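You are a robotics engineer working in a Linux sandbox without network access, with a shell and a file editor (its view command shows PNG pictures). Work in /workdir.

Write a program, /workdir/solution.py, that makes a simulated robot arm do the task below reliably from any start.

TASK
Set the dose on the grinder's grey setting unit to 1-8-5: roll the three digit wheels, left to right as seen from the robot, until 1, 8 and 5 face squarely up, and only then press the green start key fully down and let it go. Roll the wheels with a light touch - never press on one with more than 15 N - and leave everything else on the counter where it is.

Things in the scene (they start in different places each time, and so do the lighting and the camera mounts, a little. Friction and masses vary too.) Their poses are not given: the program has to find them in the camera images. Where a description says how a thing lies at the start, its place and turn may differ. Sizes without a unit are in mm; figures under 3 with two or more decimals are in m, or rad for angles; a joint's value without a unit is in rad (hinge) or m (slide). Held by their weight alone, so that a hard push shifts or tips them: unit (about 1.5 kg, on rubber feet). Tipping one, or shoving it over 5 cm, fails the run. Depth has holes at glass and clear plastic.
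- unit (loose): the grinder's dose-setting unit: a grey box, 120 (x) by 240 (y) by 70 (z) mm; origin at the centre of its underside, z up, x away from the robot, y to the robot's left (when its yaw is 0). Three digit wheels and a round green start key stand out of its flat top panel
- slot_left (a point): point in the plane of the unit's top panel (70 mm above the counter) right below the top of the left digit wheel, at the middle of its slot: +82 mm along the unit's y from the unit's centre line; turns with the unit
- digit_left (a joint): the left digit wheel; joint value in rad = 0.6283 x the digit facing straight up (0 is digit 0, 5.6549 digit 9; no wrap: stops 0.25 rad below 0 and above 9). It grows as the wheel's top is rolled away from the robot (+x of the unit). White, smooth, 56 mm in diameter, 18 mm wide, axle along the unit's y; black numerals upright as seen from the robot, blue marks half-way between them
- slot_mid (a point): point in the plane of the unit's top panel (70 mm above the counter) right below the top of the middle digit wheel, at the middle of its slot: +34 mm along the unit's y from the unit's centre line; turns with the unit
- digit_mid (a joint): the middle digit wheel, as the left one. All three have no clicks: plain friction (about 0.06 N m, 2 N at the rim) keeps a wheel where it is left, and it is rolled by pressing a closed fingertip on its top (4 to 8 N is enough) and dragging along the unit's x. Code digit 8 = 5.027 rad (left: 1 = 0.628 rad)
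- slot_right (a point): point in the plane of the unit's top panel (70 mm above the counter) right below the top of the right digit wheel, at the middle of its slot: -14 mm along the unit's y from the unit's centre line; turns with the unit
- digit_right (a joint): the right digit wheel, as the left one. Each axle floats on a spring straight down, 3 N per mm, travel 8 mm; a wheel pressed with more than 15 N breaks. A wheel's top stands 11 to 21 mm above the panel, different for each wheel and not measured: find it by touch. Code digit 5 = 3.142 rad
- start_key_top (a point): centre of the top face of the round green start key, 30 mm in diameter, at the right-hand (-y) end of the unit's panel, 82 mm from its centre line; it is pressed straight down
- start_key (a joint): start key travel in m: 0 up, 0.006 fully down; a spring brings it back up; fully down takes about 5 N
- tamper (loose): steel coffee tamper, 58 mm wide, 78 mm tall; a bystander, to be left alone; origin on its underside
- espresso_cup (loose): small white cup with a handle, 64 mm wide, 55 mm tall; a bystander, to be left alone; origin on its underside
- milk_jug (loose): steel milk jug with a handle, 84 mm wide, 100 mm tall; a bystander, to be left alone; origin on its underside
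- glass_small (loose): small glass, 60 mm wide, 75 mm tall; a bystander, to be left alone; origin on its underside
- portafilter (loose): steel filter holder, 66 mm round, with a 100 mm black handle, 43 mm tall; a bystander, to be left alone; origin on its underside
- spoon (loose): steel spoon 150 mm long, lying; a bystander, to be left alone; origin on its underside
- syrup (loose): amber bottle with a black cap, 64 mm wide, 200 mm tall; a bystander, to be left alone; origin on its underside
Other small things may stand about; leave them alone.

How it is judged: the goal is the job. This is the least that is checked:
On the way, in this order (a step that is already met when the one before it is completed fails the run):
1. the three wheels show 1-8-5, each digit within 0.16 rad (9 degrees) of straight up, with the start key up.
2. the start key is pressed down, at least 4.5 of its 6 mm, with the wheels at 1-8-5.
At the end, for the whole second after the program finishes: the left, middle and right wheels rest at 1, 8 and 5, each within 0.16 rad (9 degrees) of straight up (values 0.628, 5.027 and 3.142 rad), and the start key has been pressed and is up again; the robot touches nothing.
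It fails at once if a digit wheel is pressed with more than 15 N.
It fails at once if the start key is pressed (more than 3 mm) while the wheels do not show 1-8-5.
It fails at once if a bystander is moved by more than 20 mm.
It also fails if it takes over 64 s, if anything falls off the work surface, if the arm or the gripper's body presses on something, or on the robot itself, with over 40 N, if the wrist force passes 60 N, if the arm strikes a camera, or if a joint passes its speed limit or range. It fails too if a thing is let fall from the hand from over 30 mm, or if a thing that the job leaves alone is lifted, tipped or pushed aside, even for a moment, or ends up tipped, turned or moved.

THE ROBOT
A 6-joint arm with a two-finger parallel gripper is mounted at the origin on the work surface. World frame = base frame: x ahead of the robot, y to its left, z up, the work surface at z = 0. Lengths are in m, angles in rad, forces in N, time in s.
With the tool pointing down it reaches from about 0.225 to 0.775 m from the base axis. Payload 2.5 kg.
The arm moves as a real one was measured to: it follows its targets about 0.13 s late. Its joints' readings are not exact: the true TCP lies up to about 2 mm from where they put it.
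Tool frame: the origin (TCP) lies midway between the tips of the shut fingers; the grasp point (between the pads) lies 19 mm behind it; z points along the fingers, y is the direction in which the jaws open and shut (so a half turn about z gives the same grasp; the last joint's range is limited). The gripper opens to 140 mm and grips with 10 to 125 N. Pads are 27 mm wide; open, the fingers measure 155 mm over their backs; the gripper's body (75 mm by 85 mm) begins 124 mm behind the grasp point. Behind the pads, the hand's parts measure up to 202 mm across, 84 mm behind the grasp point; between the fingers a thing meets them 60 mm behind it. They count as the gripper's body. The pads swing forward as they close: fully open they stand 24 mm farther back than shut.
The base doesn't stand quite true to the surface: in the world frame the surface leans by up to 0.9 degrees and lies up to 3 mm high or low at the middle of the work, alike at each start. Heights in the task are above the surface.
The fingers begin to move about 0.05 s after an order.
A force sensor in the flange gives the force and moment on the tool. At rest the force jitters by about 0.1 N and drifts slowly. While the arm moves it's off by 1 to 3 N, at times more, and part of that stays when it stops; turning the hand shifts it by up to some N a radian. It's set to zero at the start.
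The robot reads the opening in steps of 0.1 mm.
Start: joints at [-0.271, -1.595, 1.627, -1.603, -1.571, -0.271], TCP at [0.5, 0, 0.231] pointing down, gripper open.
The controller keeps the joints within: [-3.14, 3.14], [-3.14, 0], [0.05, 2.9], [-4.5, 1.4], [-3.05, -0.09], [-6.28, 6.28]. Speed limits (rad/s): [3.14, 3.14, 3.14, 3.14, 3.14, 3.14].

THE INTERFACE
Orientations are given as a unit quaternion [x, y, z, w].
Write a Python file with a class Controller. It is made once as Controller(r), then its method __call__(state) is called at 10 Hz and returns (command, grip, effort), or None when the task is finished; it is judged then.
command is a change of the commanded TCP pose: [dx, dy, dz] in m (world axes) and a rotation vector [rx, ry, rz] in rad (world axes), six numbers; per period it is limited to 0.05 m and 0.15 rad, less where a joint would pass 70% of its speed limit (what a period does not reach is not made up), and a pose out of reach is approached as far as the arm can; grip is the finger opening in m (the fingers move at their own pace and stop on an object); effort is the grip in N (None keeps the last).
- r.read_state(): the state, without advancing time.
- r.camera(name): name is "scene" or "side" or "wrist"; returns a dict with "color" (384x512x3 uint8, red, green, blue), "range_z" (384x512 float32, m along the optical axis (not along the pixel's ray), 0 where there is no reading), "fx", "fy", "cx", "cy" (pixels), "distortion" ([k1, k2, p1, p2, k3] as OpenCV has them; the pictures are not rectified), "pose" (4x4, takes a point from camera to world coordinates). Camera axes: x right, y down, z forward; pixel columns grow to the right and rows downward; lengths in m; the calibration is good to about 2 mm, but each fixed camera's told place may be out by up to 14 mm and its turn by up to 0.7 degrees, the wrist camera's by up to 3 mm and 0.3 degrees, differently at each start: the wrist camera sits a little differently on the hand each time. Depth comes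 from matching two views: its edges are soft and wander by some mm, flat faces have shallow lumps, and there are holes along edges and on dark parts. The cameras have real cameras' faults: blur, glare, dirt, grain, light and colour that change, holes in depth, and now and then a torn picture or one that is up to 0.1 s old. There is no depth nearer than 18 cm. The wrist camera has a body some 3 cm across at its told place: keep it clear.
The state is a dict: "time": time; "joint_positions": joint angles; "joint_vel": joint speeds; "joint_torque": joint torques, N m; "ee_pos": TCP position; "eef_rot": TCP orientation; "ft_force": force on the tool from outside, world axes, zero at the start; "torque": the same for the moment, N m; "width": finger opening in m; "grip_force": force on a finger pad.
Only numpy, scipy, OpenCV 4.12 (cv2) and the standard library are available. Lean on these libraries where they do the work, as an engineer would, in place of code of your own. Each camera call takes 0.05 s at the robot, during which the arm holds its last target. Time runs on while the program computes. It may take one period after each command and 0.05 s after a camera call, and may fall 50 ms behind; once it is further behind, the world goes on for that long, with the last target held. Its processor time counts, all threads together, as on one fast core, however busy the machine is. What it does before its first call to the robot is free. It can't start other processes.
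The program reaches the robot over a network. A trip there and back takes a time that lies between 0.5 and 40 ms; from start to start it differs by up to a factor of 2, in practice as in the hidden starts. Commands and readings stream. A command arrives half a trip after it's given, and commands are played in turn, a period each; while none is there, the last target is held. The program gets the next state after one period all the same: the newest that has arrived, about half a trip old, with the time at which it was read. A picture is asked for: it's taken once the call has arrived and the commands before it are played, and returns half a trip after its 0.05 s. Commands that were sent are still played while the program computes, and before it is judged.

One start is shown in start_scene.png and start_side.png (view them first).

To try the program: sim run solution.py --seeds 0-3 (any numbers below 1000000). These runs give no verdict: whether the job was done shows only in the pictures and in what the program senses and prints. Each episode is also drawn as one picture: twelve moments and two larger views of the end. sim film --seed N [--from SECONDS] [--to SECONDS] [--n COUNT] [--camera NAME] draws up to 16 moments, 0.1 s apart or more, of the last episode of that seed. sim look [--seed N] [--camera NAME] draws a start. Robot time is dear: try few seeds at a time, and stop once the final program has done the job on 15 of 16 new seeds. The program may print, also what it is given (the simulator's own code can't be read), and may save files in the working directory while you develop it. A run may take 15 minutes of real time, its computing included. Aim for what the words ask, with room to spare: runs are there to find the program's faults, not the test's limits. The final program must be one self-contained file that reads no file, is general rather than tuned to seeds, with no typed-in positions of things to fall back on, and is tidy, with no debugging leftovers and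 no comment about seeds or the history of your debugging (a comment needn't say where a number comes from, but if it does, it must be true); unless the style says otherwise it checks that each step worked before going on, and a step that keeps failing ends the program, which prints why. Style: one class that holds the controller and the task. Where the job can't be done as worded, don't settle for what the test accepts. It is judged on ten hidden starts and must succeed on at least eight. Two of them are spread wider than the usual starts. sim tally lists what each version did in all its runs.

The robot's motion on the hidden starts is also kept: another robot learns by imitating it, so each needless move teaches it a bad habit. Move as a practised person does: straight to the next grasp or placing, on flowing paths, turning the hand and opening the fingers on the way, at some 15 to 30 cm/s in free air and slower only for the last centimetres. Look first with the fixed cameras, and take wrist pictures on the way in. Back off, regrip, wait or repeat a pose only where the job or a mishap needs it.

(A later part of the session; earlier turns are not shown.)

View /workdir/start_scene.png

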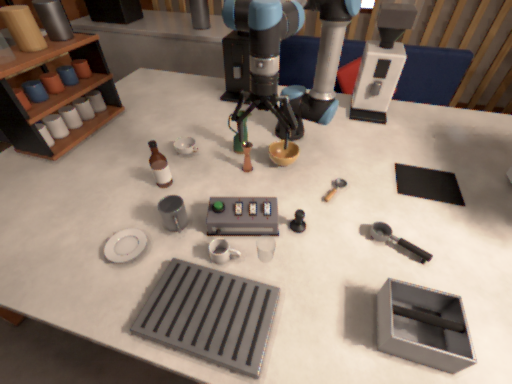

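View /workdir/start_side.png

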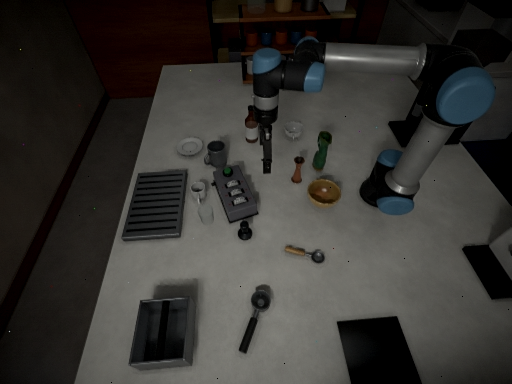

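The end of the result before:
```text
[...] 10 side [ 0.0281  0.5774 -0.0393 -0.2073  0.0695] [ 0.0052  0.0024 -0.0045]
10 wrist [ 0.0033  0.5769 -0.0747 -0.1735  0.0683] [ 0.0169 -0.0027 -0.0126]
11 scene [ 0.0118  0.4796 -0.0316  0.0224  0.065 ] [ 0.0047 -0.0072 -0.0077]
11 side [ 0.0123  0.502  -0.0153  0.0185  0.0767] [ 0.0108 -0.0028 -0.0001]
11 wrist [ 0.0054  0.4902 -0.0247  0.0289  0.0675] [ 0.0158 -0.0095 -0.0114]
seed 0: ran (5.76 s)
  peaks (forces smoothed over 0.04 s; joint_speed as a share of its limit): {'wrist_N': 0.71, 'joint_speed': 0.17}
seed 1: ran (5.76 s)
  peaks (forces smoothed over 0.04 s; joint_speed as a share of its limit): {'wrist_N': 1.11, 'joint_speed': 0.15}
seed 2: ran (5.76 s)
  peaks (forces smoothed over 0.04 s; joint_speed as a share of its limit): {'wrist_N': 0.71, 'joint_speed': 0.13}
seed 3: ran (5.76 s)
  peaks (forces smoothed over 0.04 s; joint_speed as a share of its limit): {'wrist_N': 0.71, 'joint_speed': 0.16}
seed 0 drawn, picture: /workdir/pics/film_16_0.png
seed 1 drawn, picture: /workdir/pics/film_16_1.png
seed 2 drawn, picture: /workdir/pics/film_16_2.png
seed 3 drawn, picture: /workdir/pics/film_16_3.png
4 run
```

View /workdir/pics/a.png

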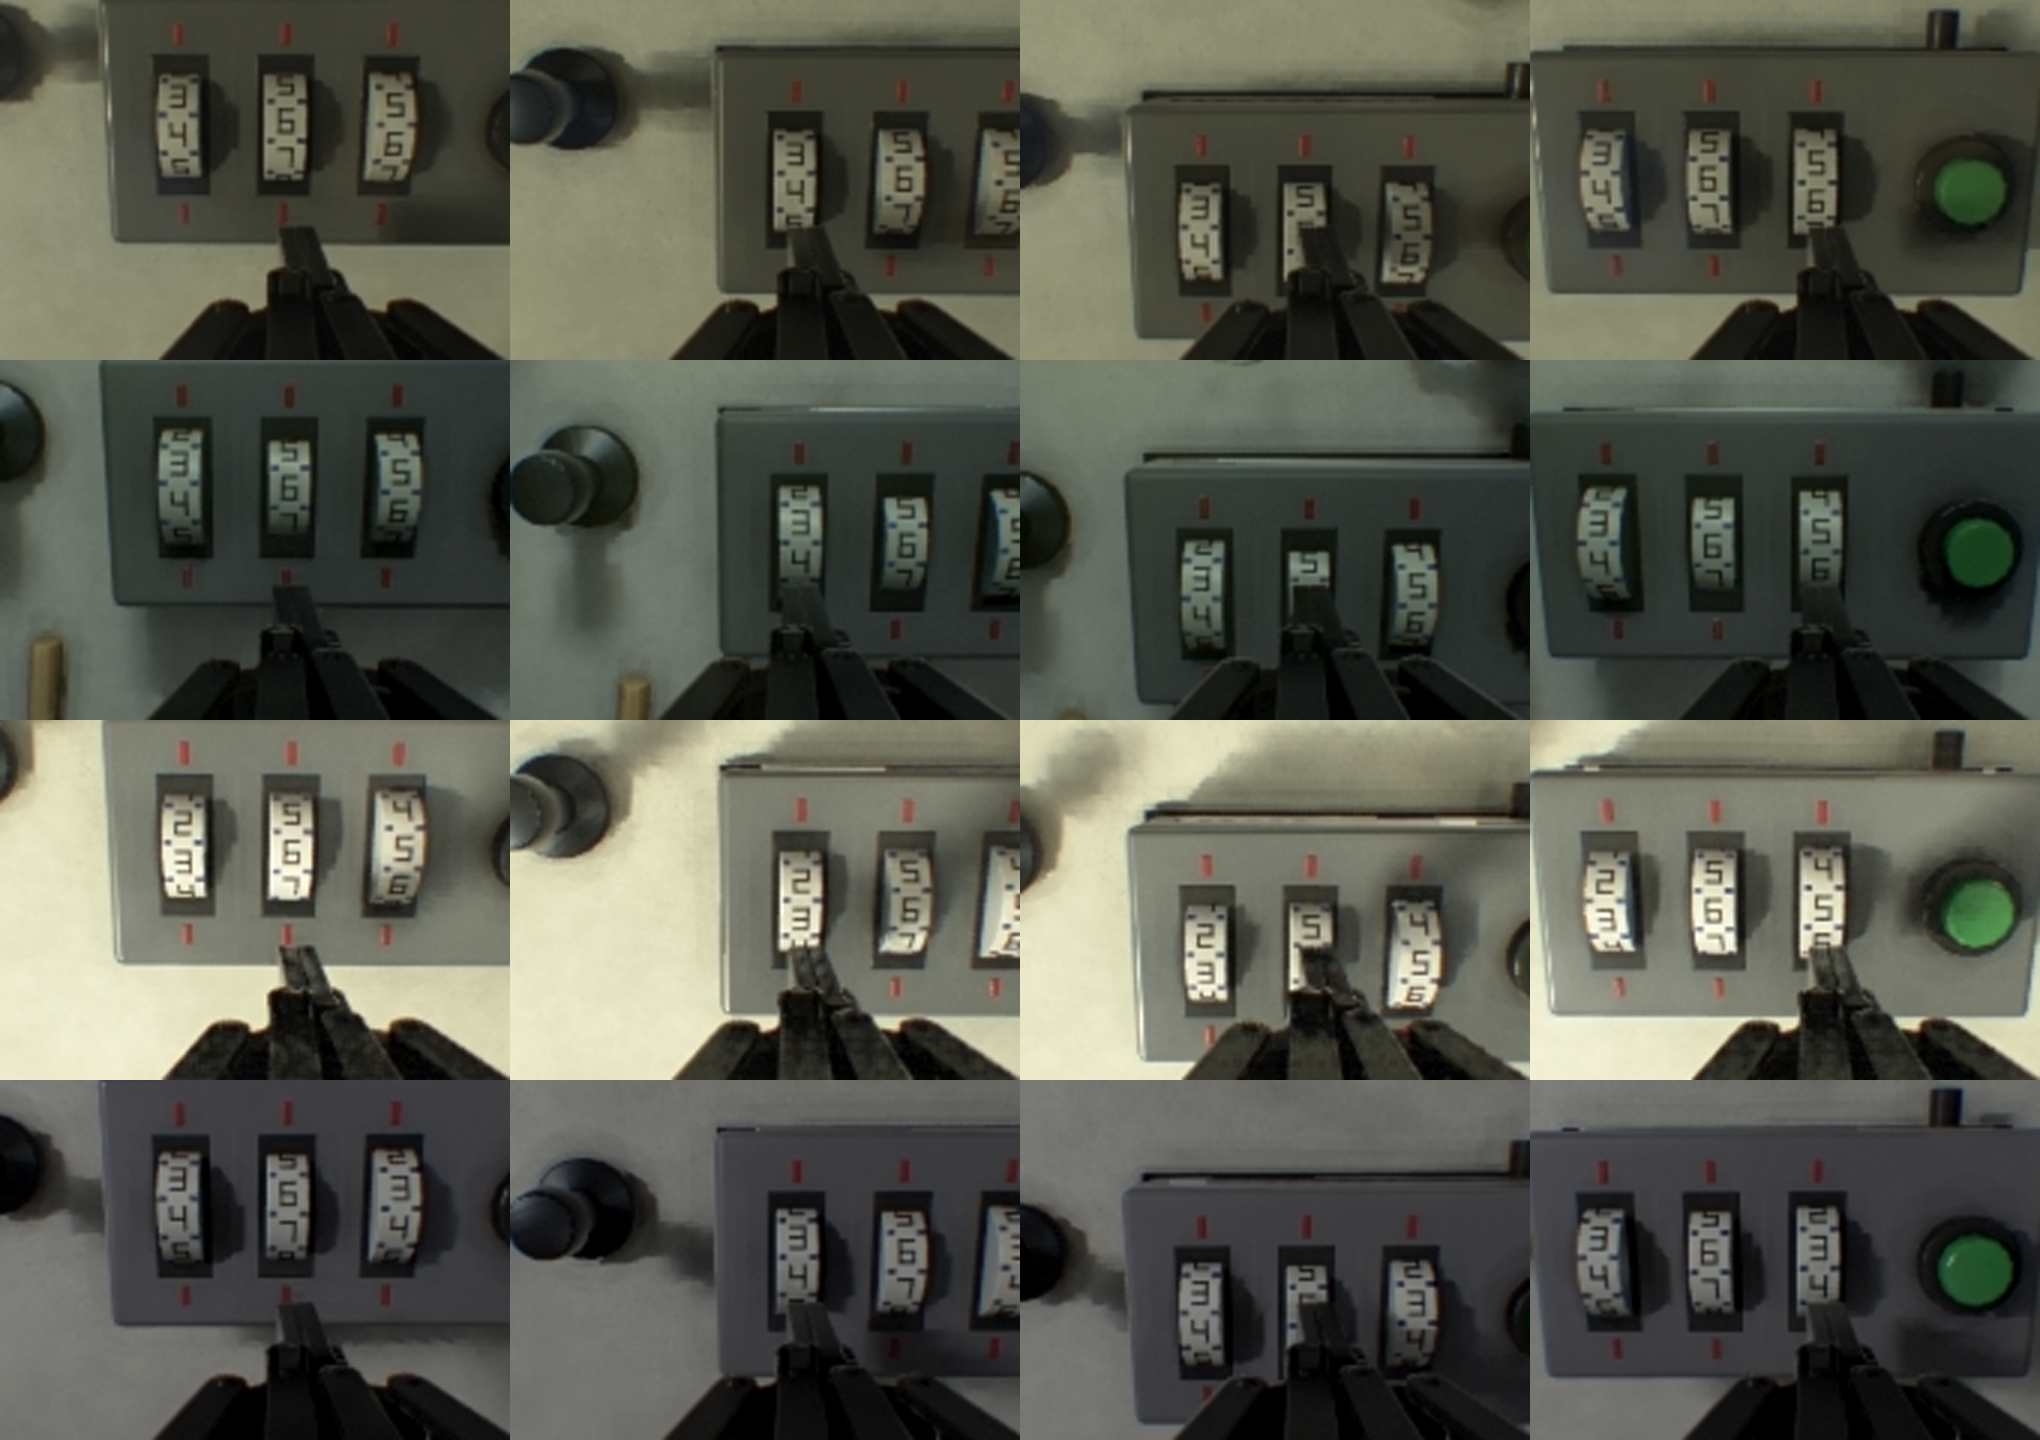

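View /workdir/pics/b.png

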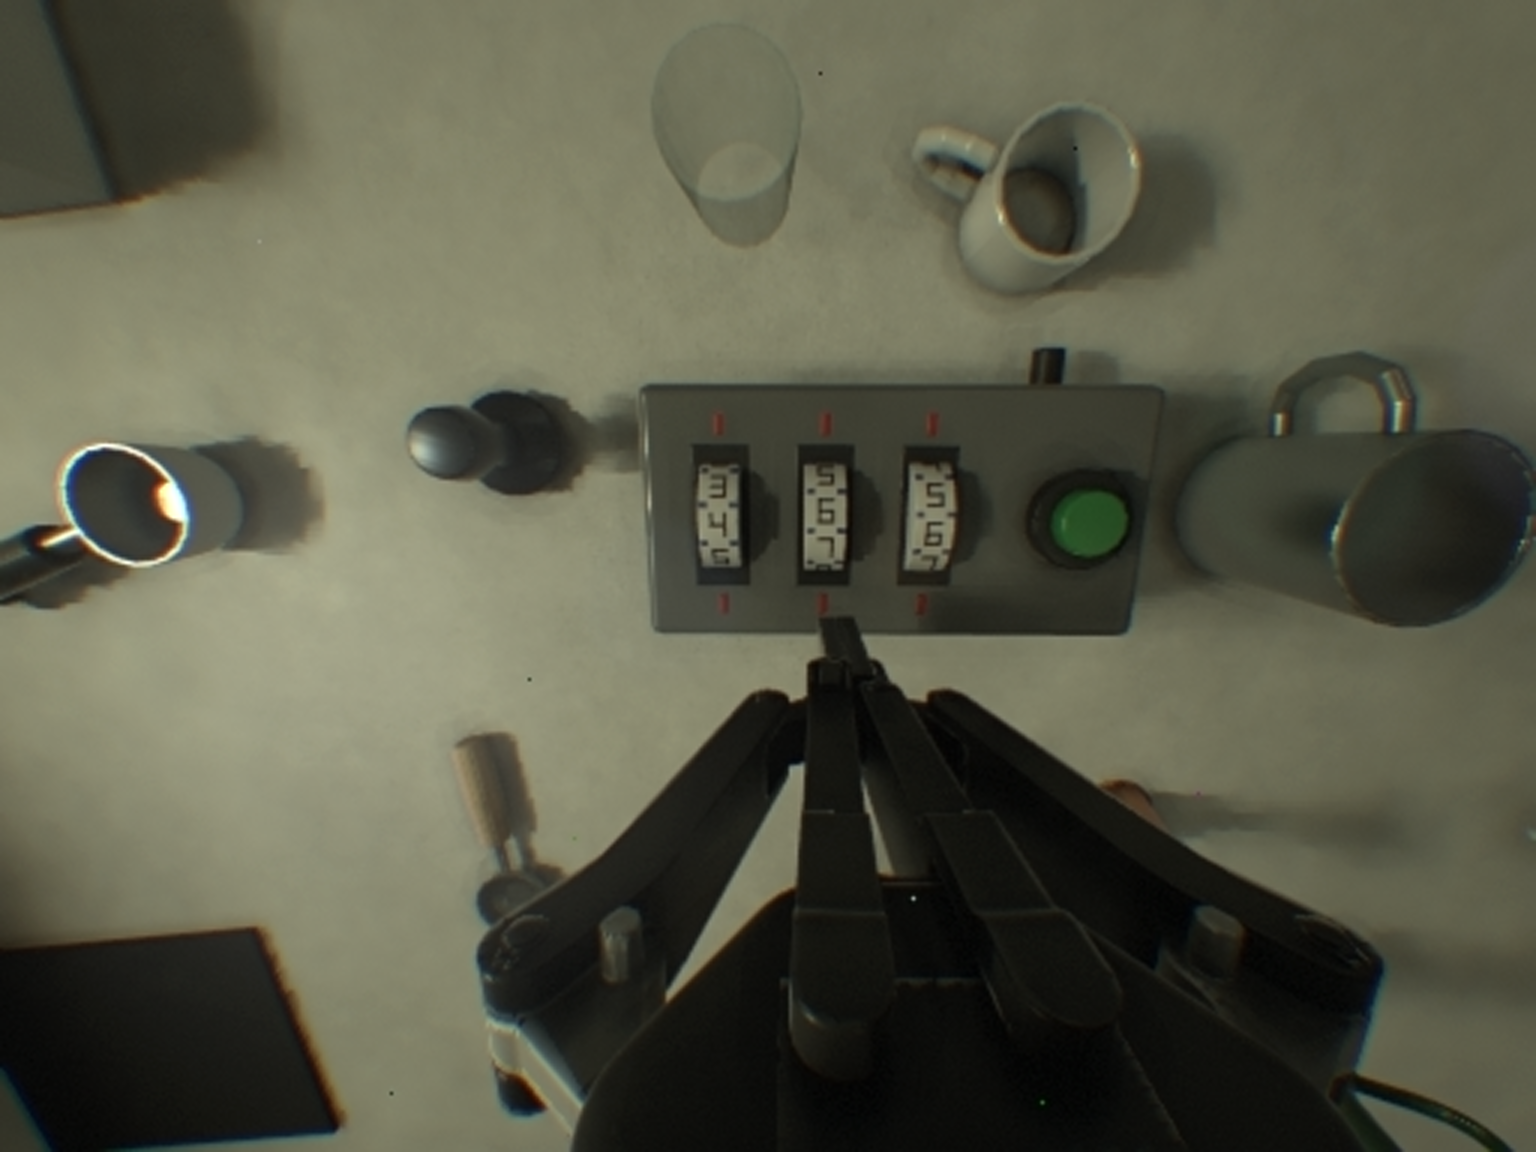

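```bash
cd /workdir; sed '/^    def run(s)/,$d' probe.py > p2.py; cat >> p2.py <<'E'
    def step(s,d,tag):
        d=s.U.apply(d); s.p=s.p+d
        s.rec.append((s.st['time'],tag,*s.U.inv().apply(s.p-s.o),*s.U.inv().apply(s.st['ee_pos']-s.o),*s.U.inv().apply(s.st['ft_force']),*s.U.inv().apply(s.st['torque'])))
        return np.r_[d,0,0,0],0.,40
    def run(s):
        s.p=s.st['ee_pos'].copy(); s.R=R.from_quat(s.st['eef_rot']); s.rec=[]
        c=s.r.camera('wrist'); e,x,y,a,z,pl=locate(c)
        U=s.U=R.from_euler('z',a); o=s.o=np.array([x,y,z]); rot=U*R.from_quat([1,0,0,0])
        def look(yy,n=6):
            yield from s.go(o+U.apply([-.04,yy,.03]),rot,n)
            for k in range(2): yield s.step([0,0,0],0)
            s.pics.append((s.r.camera('wrist'),s.st))
        yield from look(.06,12)
        for yy,sg,L in ((.082,-1,25),(.034,1,22),(-.014,-1,22)):
          for rep in range(2):
            yield from s.go(o+U.apply([0,yy,.026]),rot,6)
            for k in range(2): yield s.step([0,0,0],0)
            f0=s.st['ft_force'][2]
            for k in range(40):
                if s.st['ft_force'][2]-f0>2.5: break
                yield s.step([0,0,-.0007],1)
            for k in range(4): yield s.step([0,0,0],2)
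            for k in range(L//(1+rep)):
                f=s.st['ft_force'][2]-f0
                yield s.step([sg*.001*(1+rep),0,np.clip((f-6)/3000*.3,-.001,.001)],3)
            for k in range(3): yield s.step([0,0,0],4)
            for k in range(3): yield s.step([0,0,.005],5)
            yield from look(yy)
        n=len([f for f in os.listdir('d') if f.startswith('e')])
        pickle.dump(dict(pics=s.pics,rec=np.array(s.rec),u=(x,y,z,a)),open(f'd/e{n}.pkl','wb'))
E
sim run p2.py --seeds 0,3 || sim run p2.py --seeds 0-0
python3 - <<'E'
import pickle,numpy as np
np.set_printoptions(precision=2,suppress=True,linewidth=200,threshold=99999)
r=pickle.load(open('d/e0.pkl','rb'))['rec']; r[:,2:8]*=1000
print(r[:170,:11])
E
```

```text
seed 0: ran (41.41 s)
  peaks (forces smoothed over 0.04 s; joint_speed as a share of its limit): {'wrist_N': 6.46, 'joint_speed': 0.19}
seed 3: ran (40.31 s)
  peaks (forces smoothed over 0.04 s; joint_speed as a share of its limit): {'wrist_N': 6.73, 'joint_speed': 0.14}
seed 0 drawn, picture: /workdir/pics/film_18_0.png
seed 3 drawn, picture: /workdir/pics/film_18_3.png
2 run
[[  1.25   0.   -40.    60.    30.   -40.35  59.78  34.69  -0.64   0.25  -0.37]
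 [  1.35   0.   -40.    60.    30.   -40.15  59.98  31.13  -0.54   0.1   -0.22]
 [  2.1    0.     0.    82.    26.    -5.04  79.19  26.51  -1.16   0.38  -0.51]
 [  2.2    0.     0.    82.    26.    -1.31  81.3   26.11  -0.38   0.76  -0.85]
 [  2.3    1.     0.    82.    25.3   -0.29  81.89  25.98  -0.62   0.23  -0.58]
 [  2.4    1.     0.    82.    24.6   -0.05  81.98  25.87  -1.     0.39   0.11]
 [  2.5    1.     0.    82.    23.9   -0.01  81.99  25.37  -0.91  -0.23  -0.75]
 [  2.6    1.     0.    82.    23.2   -0.01  81.99  24.7   -0.69   0.19  -0.83]
 [  2.7    1.     0.    82.    22.5   -0.    81.99  24.01  -0.97   0.5   -1.04]
 [  2.8    1.     0.    82.    21.8   -0.    81.99  23.31  -0.81  -0.41  -0.85]
 [  2.9    1.     0.    82.    21.1   -0.    81.99  22.62  -0.42  -0.12  -0.31]
 [  3.     1.     0.    82.    20.4    0.01  82.    21.92  -0.83  -0.06  -0.48]
 [  3.1    1.     0.    82.    19.7   -0.01  81.99  21.21  -0.79  -0.26  -0.38]
 [  3.2    1.     0.    82.    19.    -0.01  81.99  20.51  -0.13  -0.05  -0.34]
 [  3.3    1.     0.    82.    18.3   -0.01  82.    19.81  -0.35  -0.36  -0.45]
 [  3.4    1.     0.    82.    17.6   -0.01  81.99  19.11  -0.62  -0.22  -0.66]
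 [  3.5    1.     0.    82.    16.9   -0.01  82.    18.41  -0.65  -0.17  -0.46]
 [  3.6    1.     0.    82.    16.2   -0.01  82.01  17.71  -0.85   0.27  -0.3 ]
 [  3.7    1.     0.    82.    15.5   -0.01  82.    17.    -0.87   0.06  -0.59]
 [  3.8    1.     0.    82.    14.8   -0.    81.99  16.31  -0.39   0.26  -0.42]
 [  3.9    1.     0.    82.    14.1   -0.    82.    15.62  -0.52   0.28  -0.13]
 [  4.     1.     0.    82.    13.4    0.    81.99  14.91  -0.33   0.36   0.36]
 [  4.1    2.     0.    82.    13.4    0.05  81.96  14.32  -1.25   0.79   2.14]
 [  4.2    2.     0.    82.    13.4    0.06  81.93  13.8   -1.07   0.41   3.4 ]
 [  4.3    2.     0.    82.    13.4    0.08  81.92  13.67  -1.43   0.92   4.  ]
 [  4.4    2.     0.    82.    13.4    0.08  81.92  13.66  -1.55   0.81   4.06]
 [  4.5    3.    -1.    82.    13.23   0.09  81.92  13.67  -1.85   0.82   3.77]
 [  4.6    3.    -2.    82.    13.1   -0.04  81.87  13.65  -0.64   0.38   4.04]
 [  4.7    3.    -3.    82.    12.98  -0.43  81.86  13.67   1.87   1.06   4.24]
 [  4.8    3.    -4.    82.    12.78  -1.32  81.87  13.58   1.65   0.79   3.42]
 [  4.9    3.    -5.    82.    12.65  -2.29  81.86  13.48   1.43   1.08   4.07]
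 [  5.     3.    -6.    82.    12.48  -3.25  81.85  13.35   1.53   0.83   3.74]
 [  5.1    3.    -7.    82.    12.4   -4.23  81.83  13.22   2.15   0.23   4.68]
 [  5.2    3.    -8.    82.    12.31  -5.22  81.83  13.1    2.09   0.54   4.51]
 [  5.3    3.    -9.    82.    12.23  -6.2   81.83  13.02   2.16   0.81   4.64]
 [  5.4    3.   -10.    82.    12.23  -7.18  81.83  12.96   2.22   0.64   5.39]
 [  5.5    3.   -11.    82.    12.2   -8.17  81.81  12.89   2.02   0.46   5.07]
 [  5.6    3.   -12.    82.    12.2   -9.16  81.8   12.88   2.33   0.36   5.42]
 [  5.7    3.   -13.    82.    12.21 -10.16  81.82  12.86   2.35   0.86   5.6 ]
 [  5.8    3.   -14.    82.    12.22 -11.15  81.8   12.85   2.6    0.29   5.44]
 [  5.9    3.   -15.    82.    12.22 -12.15  81.82  12.86   2.01   0.9    5.44]
 [  6.     3.   -16.    82.    12.2  -13.15  81.79  12.86   1.78   0.75   5.2 ]
 [  6.1    3.   -17.    82.    12.2  -14.15  81.79  12.87   2.25   0.54   5.45]
 [  6.2    3.   -18.    82.    12.24 -15.17  81.8   12.84   2.02   0.47   5.84]
 [  6.3    3.   -19.    82.    12.28 -16.19  81.79  12.85   1.78   0.3    5.85]
 [  6.4    3.   -20.    82.    12.24 -17.23  81.8   12.84   2.08   0.67   5.01]
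 [  6.5    3.   -21.    82.    12.21 -18.27  81.8   12.83   1.58   0.75   5.06]
 [  6.6    3.   -22.    82.    12.21 -19.31  81.81  12.77   1.47   0.69   5.45]
 [  6.7    3.   -23.    82.    12.15 -20.35  81.81  12.72   1.21   0.7    4.83]
 [  6.8    3.   -24.    82.    12.   -21.39  81.82  12.66   0.95   0.03   3.9 ]
 [  6.9    3.   -25.    82.    11.75 -22.4   81.83  12.57   1.03   0.15   2.99]
 [  7.     4.   -25.    82.    11.75 -23.44  81.82  12.39   1.09  -0.17   3.18]
 [  7.1    4.   -25.    82.    11.75 -24.3   81.83  12.19   0.74  -0.02   2.89]
 [  7.2    4.   -25.    82.    11.75 -24.57  81.83  12.12   0.8   -0.13   2.76]
 [  7.3    5.   -25.    82.    16.75 -24.63  81.83  12.11   0.96  -0.2    2.58]
 [  7.4    5.   -25.    82.    21.75 -24.79  81.9   12.83   0.3   -0.2   -0.  ]
 [  7.5    5.   -25.    82.    26.75 -25.05  82.01  16.25   0.26  -0.34  -0.89]
 [  8.2    0.   -40.    82.    30.   -38.1   81.98  29.62  -0.74  -0.16  -0.96]
 [  8.3    0.   -40.    82.    30.   -39.47  81.98  29.93  -0.45   0.22  -0.26]
 [  9.05   0.     0.    82.    26.    -5.06  81.96  26.5    0.1    0.92  -1.27]
 [  9.15   0.     0.    82.    26.    -1.33  81.99  26.12  -0.34  -0.26  -0.45]
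 [  9.25   1.     0.    82.    25.3   -0.29  82.    25.97  -1.13   0.32  -0.28]
 [  9.35   1.     0.    82.    24.6   -0.05  82.    25.87  -1.28   0.47  -0.28]
 [  9.45   1.     0.    82.    23.9   -0.    82.    25.37  -1.18  -0.2   -0.11]
 [  9.55   1.     0.    82.    23.2   -0.    81.99  24.71  -0.99   0.14  -0.02]
 [  9.65   1.     0.    82.    22.5    0.    82.    24.01  -0.75   0.01  -0.65]
 [  9.75   1.     0.    82.    21.8    0.    81.99  23.32  -0.22  -0.04   0.17]
 [  9.85   1.     0.    82.    21.1   -0.    81.99  22.62  -0.43   0.14  -0.16]
 [  9.95   1.     0.    82.    20.4    0.    82.    21.91  -0.51  -0.05   0.13]
 [ 10.05   1.     0.    82.    19.7    0.    82.    21.22  -0.45   0.46  -0.35]
 [ 10.15   1.     0.    82.    19.    -0.    82.    20.51  -0.39   0.16  -0.3 ]
 [ 10.25   1.     0.    82.    18.3   -0.    81.99  19.81  -0.68  -0.06  -0.54]
 [ 10.35   1.     0.    82.    17.6   -0.    81.99  19.11  -0.81  -0.03  -0.41]
 [ 10.45   1.     0.    82.    16.9    0.    81.99  18.42  -0.92   0.26  -0.49]
 [ 10.55   1.     0.    82.    16.2   -0.01  82.    17.7   -0.72   0.43  -0.31]
 [ 10.65   1.     0.    82.    15.5   -0.    81.99  17.01  -0.92   0.56  -0.89]
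 [ 10.75   1.     0.    82.    14.8   -0.01  82.    16.31  -0.31   0.04  -0.83]
 [ 10.85   1.     0.    82.    14.1   -0.    82.01  15.62  -0.16   0.12  -0.5 ]
 [ 10.95   1.     0.    82.    13.4    0.01  81.99  14.92  -0.54   0.57   0.08]
 [ 11.05   1.     0.    82.    12.7    0.04  81.96  14.31  -0.89   0.45   2.15]
 [ 11.15   2.     0.    82.    12.7    0.07  81.93  13.7   -1.27   0.12   3.59]
 [ 11.25   2.     0.    82.    12.7    0.1   81.89  13.22  -2.02   0.98   4.78]
 [ 11.35   2.     0.    82.    12.7    0.12  81.9   13.08  -2.     0.97   4.96]
 [ 11.45   2.     0.    82.    12.7    0.12  81.89  13.06  -1.96   1.19   5.1 ]
 [ 11.55   3.    -2.    82.    12.62   0.12  81.89  13.06  -2.19   0.66   4.89]
 [ 11.65   3.    -4.    82.    12.54  -0.11  81.83  13.09   0.14   0.62   4.94]
 [ 11.75   3.    -6.    82.    12.38  -1.2   81.85  13.19   1.88   0.45   4.17]
 [ 11.85   3.    -8.    82.    12.24  -3.08  81.83  13.12   2.11   0.51   4.33]
 [ 11.95   3.   -10.    82.    12.13  -5.04  81.83  13.01   2.92   0.71   4.59]
 [ 12.05   3.   -12.    82.    12.07  -7.01  81.83  12.9    1.87   0.47   5.07]
 [ 12.15   3.   -14.    82.    12.06  -8.99  81.81  12.82   2.11   0.57   5.67]
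 [ 12.25   3.   -16.    82.    12.09 -10.97  81.79  12.77   2.23   0.4    6.01]
 [ 12.35   3.   -18.    82.    12.1  -12.98  81.8   12.75   2.35   0.63   5.8 ]
 [ 12.45   3.   -20.    82.    12.09 -14.98  81.79  12.77   1.92   0.27   5.67]
 [ 12.55   3.   -22.    82.    12.06 -17.03  81.8   12.73   1.31   0.57   5.41]
 [ 12.65   3.   -24.    82.    11.95 -19.1   81.8   12.68   1.3    0.11   4.58]
 [ 12.75   4.   -24.    82.    11.95 -21.18  81.8   12.57   0.85  -0.39   3.89]
 [ 12.85   4.   -24.    82.    11.95 -22.92  81.83  12.41   0.6    0.04   3.07]
 [ 12.95   4.   -24.    82.    11.95 -23.48  81.83  12.36   1.16   0.26   2.53]
 [ 13.05   5.   -24.    82.    16.95 -23.58  81.83  12.34   1.06   0.26   2.71]
 [ 13.15   5.   -24.    82.    21.95 -23.75  81.89  13.05   0.94  -0.16   0.28]
 [ 13.25   5.   -24.    82.    26.95 -24.05  82.03  16.45  -0.81  -0.11  -1.07]
 [ 13.95   0.   -40.    82.    30.   -37.97  81.97  29.65  -0.39   0.57  -0.4 ]
 [ 14.05   0.   -40.    82.    30.   -39.44  81.97  29.95  -0.54   0.59  -0.27]
 [ 14.81   0.     0.    34.    26.    -5.04  40.01  26.51   0.08  -0.93  -0.23]
 [ 14.91   0.     0.    34.    26.    -1.33  35.5   26.11  -0.61  -0.1   -0.55]
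 [ 15.01   1.     0.    34.    25.3   -0.32  34.28  25.93  -1.05   0.06  -0.93]
 [ 15.11   1.     0.    34.    24.6   -0.06  34.04  25.87  -0.71   0.47  -0.43]
 [ 15.21   1.     0.    34.    23.9   -0.01  34.01  25.36  -0.97   0.48  -0.4 ]
 [ 15.31   1.     0.    34.    23.2    0.    34.    24.71  -0.86   0.42  -0.55]
 [ 15.41   1.     0.    34.    22.5   -0.    34.    24.02  -0.58   0.11  -0.27]
 [ 15.51   1.     0.    34.    21.8    0.    34.    23.32  -0.15  -0.06  -0.67]
 [ 15.61   1.     0.    34.    21.1   -0.01  34.    22.6   -0.46   0.41  -0.49]
 [ 15.71   1.     0.    34.    20.4   -0.    33.99  21.9    0.12  -0.31  -0.38]
 [ 15.81   1.     0.    34.    19.7    0.    33.99  21.21   0.04  -0.19  -0.14]
 [ 15.91   1.     0.    34.    19.    -0.    34.    20.51   0.15  -0.15  -0.3 ]
 [ 16.01   1.     0.    34.    18.3   -0.    34.    19.81   0.09  -0.24  -0.15]
 [ 16.11   1.     0.    34.    17.6   -0.    34.    19.11  -0.6   -0.06  -0.75]
 [ 16.21   1.     0.    34.    16.9    0.    34.    18.42  -0.31  -0.32  -0.16]
 [ 16.31   1.     0.    34.    16.2   -0.01  33.99  17.71  -0.29   0.02   0.07]
 [ 16.41   1.     0.    34.    15.5   -0.01  33.98  17.01  -1.    -0.12   0.08]
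 [ 16.51   1.     0.    34.    14.8   -0.    34.01  16.3   -0.72  -0.16  -0.3 ]
 [ 16.61   1.     0.    34.    14.1   -0.01  34.    15.6   -0.41   0.46  -0.27]
 [ 16.71   1.     0.    34.    13.4   -0.    34.    14.9   -0.84  -0.14  -0.1 ]
 [ 16.81   1.     0.    34.    12.7   -0.    34.    14.21  -1.04   0.18  -0.65]
 [ 16.91   1.     0.    34.    12.     0.    33.99  13.52  -0.46   0.66  -0.35]
 [ 17.01   1.     0.    34.    11.3   -0.    33.99  12.82  -0.66   0.48   0.2 ]
 [ 17.11   1.     0.    34.    10.6    0.    33.99  12.11   0.01   0.26   0.42]
 [ 17.21   2.     0.    34.    10.6    0.02  33.95  11.49  -0.42   0.23   1.85]
 [ 17.31   2.     0.    34.    10.6    0.05  33.93  10.99  -0.58   0.83   3.16]
 [ 17.41   2.     0.    34.    10.6    0.07  33.92  10.87  -1.18   0.9    3.82]
 [ 17.51   2.     0.    34.    10.6    0.08  33.91  10.85  -1.27   0.83   3.67]
 [ 17.61   3.     1.    34.    10.47   0.08  33.92  10.85  -1.22   0.81   3.76]
 [ 17.71   3.     2.    34.    10.35   0.21  33.98  10.81  -2.13   1.28   3.87]
 [ 17.81   3.     3.    34.    10.24   0.85  33.96  10.7   -2.43   1.62   4.02]
 [ 17.91   3.     4.    34.    10.13   1.81  33.95  10.59  -2.85   1.57   3.89]
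 [ 18.01   3.     5.    34.    10.06   2.81  33.94  10.5   -2.55   1.18   4.36]
 [ 18.11   3.     6.    34.    10.     3.81  33.96  10.4   -3.26   0.83   4.46]
 [ 18.21   3.     7.    34.     9.99   4.83  33.94  10.35  -2.25   0.65   5.03]
 [ 18.31   3.     8.    34.    10.     5.84  33.95  10.3   -2.2    0.79   5.2 ]
 [ 18.41   3.     9.    34.    10.01   6.84  33.95  10.29  -2.74   0.59   5.14]
 [ 18.51   3.    10.    34.    10.     7.84  33.95  10.31  -2.33   0.4    4.91]
 [ 18.61   3.    11.    34.     9.96   8.83  33.96  10.29  -2.4    1.01   4.73]
 [ 18.71   3.    12.    34.     9.88   9.84  33.95  10.28  -2.65   1.57   4.28]
 [ 18.81   3.    13.    34.     9.82  10.84  33.96  10.24  -2.42   1.47   4.46]
 [ 18.91   3.    14.    34.     9.81  11.86  33.95  10.2   -1.99   1.31   4.94]
 [ 19.01   3.    15.    34.     9.76  12.87  33.96  10.15  -2.5    1.27   4.58]
 [ 19.11   3.    16.    34.     9.7   13.89  33.96  10.12  -2.3    1.37   4.49]
 [ 19.21   3.    17.    34.     9.63  14.89  33.96  10.07  -1.88   1.11   4.34]
 [ 19.31   3.    18.    34.     9.53  15.9   33.97  10.    -2.04   0.9    4.12]
 [ 19.41   3.    19.    34.     9.44  16.9   33.97   9.91  -2.21   0.87   4.2 ]
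 [ 19.51   3.    20.    34.     9.27  17.9   33.97   9.81  -1.89   0.32   3.37]
 [ 19.61   3.    21.    34.     9.11  18.89  33.98   9.7   -2.14   0.92   3.44]
 [ 19.71   3.    22.    34.     8.9   19.86  33.97   9.51  -1.67   0.72   2.97]
 [ 19.81   4.    22.    34.     8.9   20.86  33.98   9.33  -1.45   0.41   2.97]
 [ 19.91   4.    22.    34.     8.9   21.66  33.98   9.13  -1.41   1.05   2.64]
 [ 20.01   4.    22.    34.     8.9   21.91  33.98   9.06  -1.23   1.23   2.78]
 [ 20.11   5.    22.    34.    13.9   21.98  33.98   9.06  -1.76   1.25   2.61]
 [ 20.21   5.    22.    34.    18.9   21.88  34.05   9.77  -1.28   0.73   0.45]
 [ 20.31   5.    22.    34.    23.9   21.94  34.04  13.38  -1.39   0.91  -1.1 ]
 [ 21.01   0.   -40.    34.    30.   -32.21  33.9   29.37  -0.57   0.51  -0.77]
 [ 21.11   0.   -40.    34.    30.   -37.97  33.94  29.92  -1.17   0.46  -0.42]
 [ 21.86   0.     0.    34.    26.    -5.06  33.96  26.49   0.75   0.18  -0.43]
 [ 21.96   0.     0.    34.    26.    -1.32  33.99  26.11  -0.63   0.28  -0.79]
 [ 22.06   1.     0.    34.    25.3   -0.28  34.02  25.97  -0.49   0.22  -0.99]
 [ 22.16   1.     0.    34.    24.6   -0.05  33.99  25.87  -0.62   0.09  -1.  ]
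 [ 22.26   1.     0.    34.    23.9   -0.    34.    25.37  -0.53   0.4   -0.23]
 [ 22.36   1.     0.    34.    23.2   -0.    33.99  24.7   -0.75   0.66  -0.13]
 [ 22.46   1.     0.    34.    22.5   -0.01  34.    24.    -0.75   1.04  -0.09]
 [ 22.56   1.     0.    34.    21.8   -0.    34.01  23.31  -0.46   0.18  -0.06]]
```

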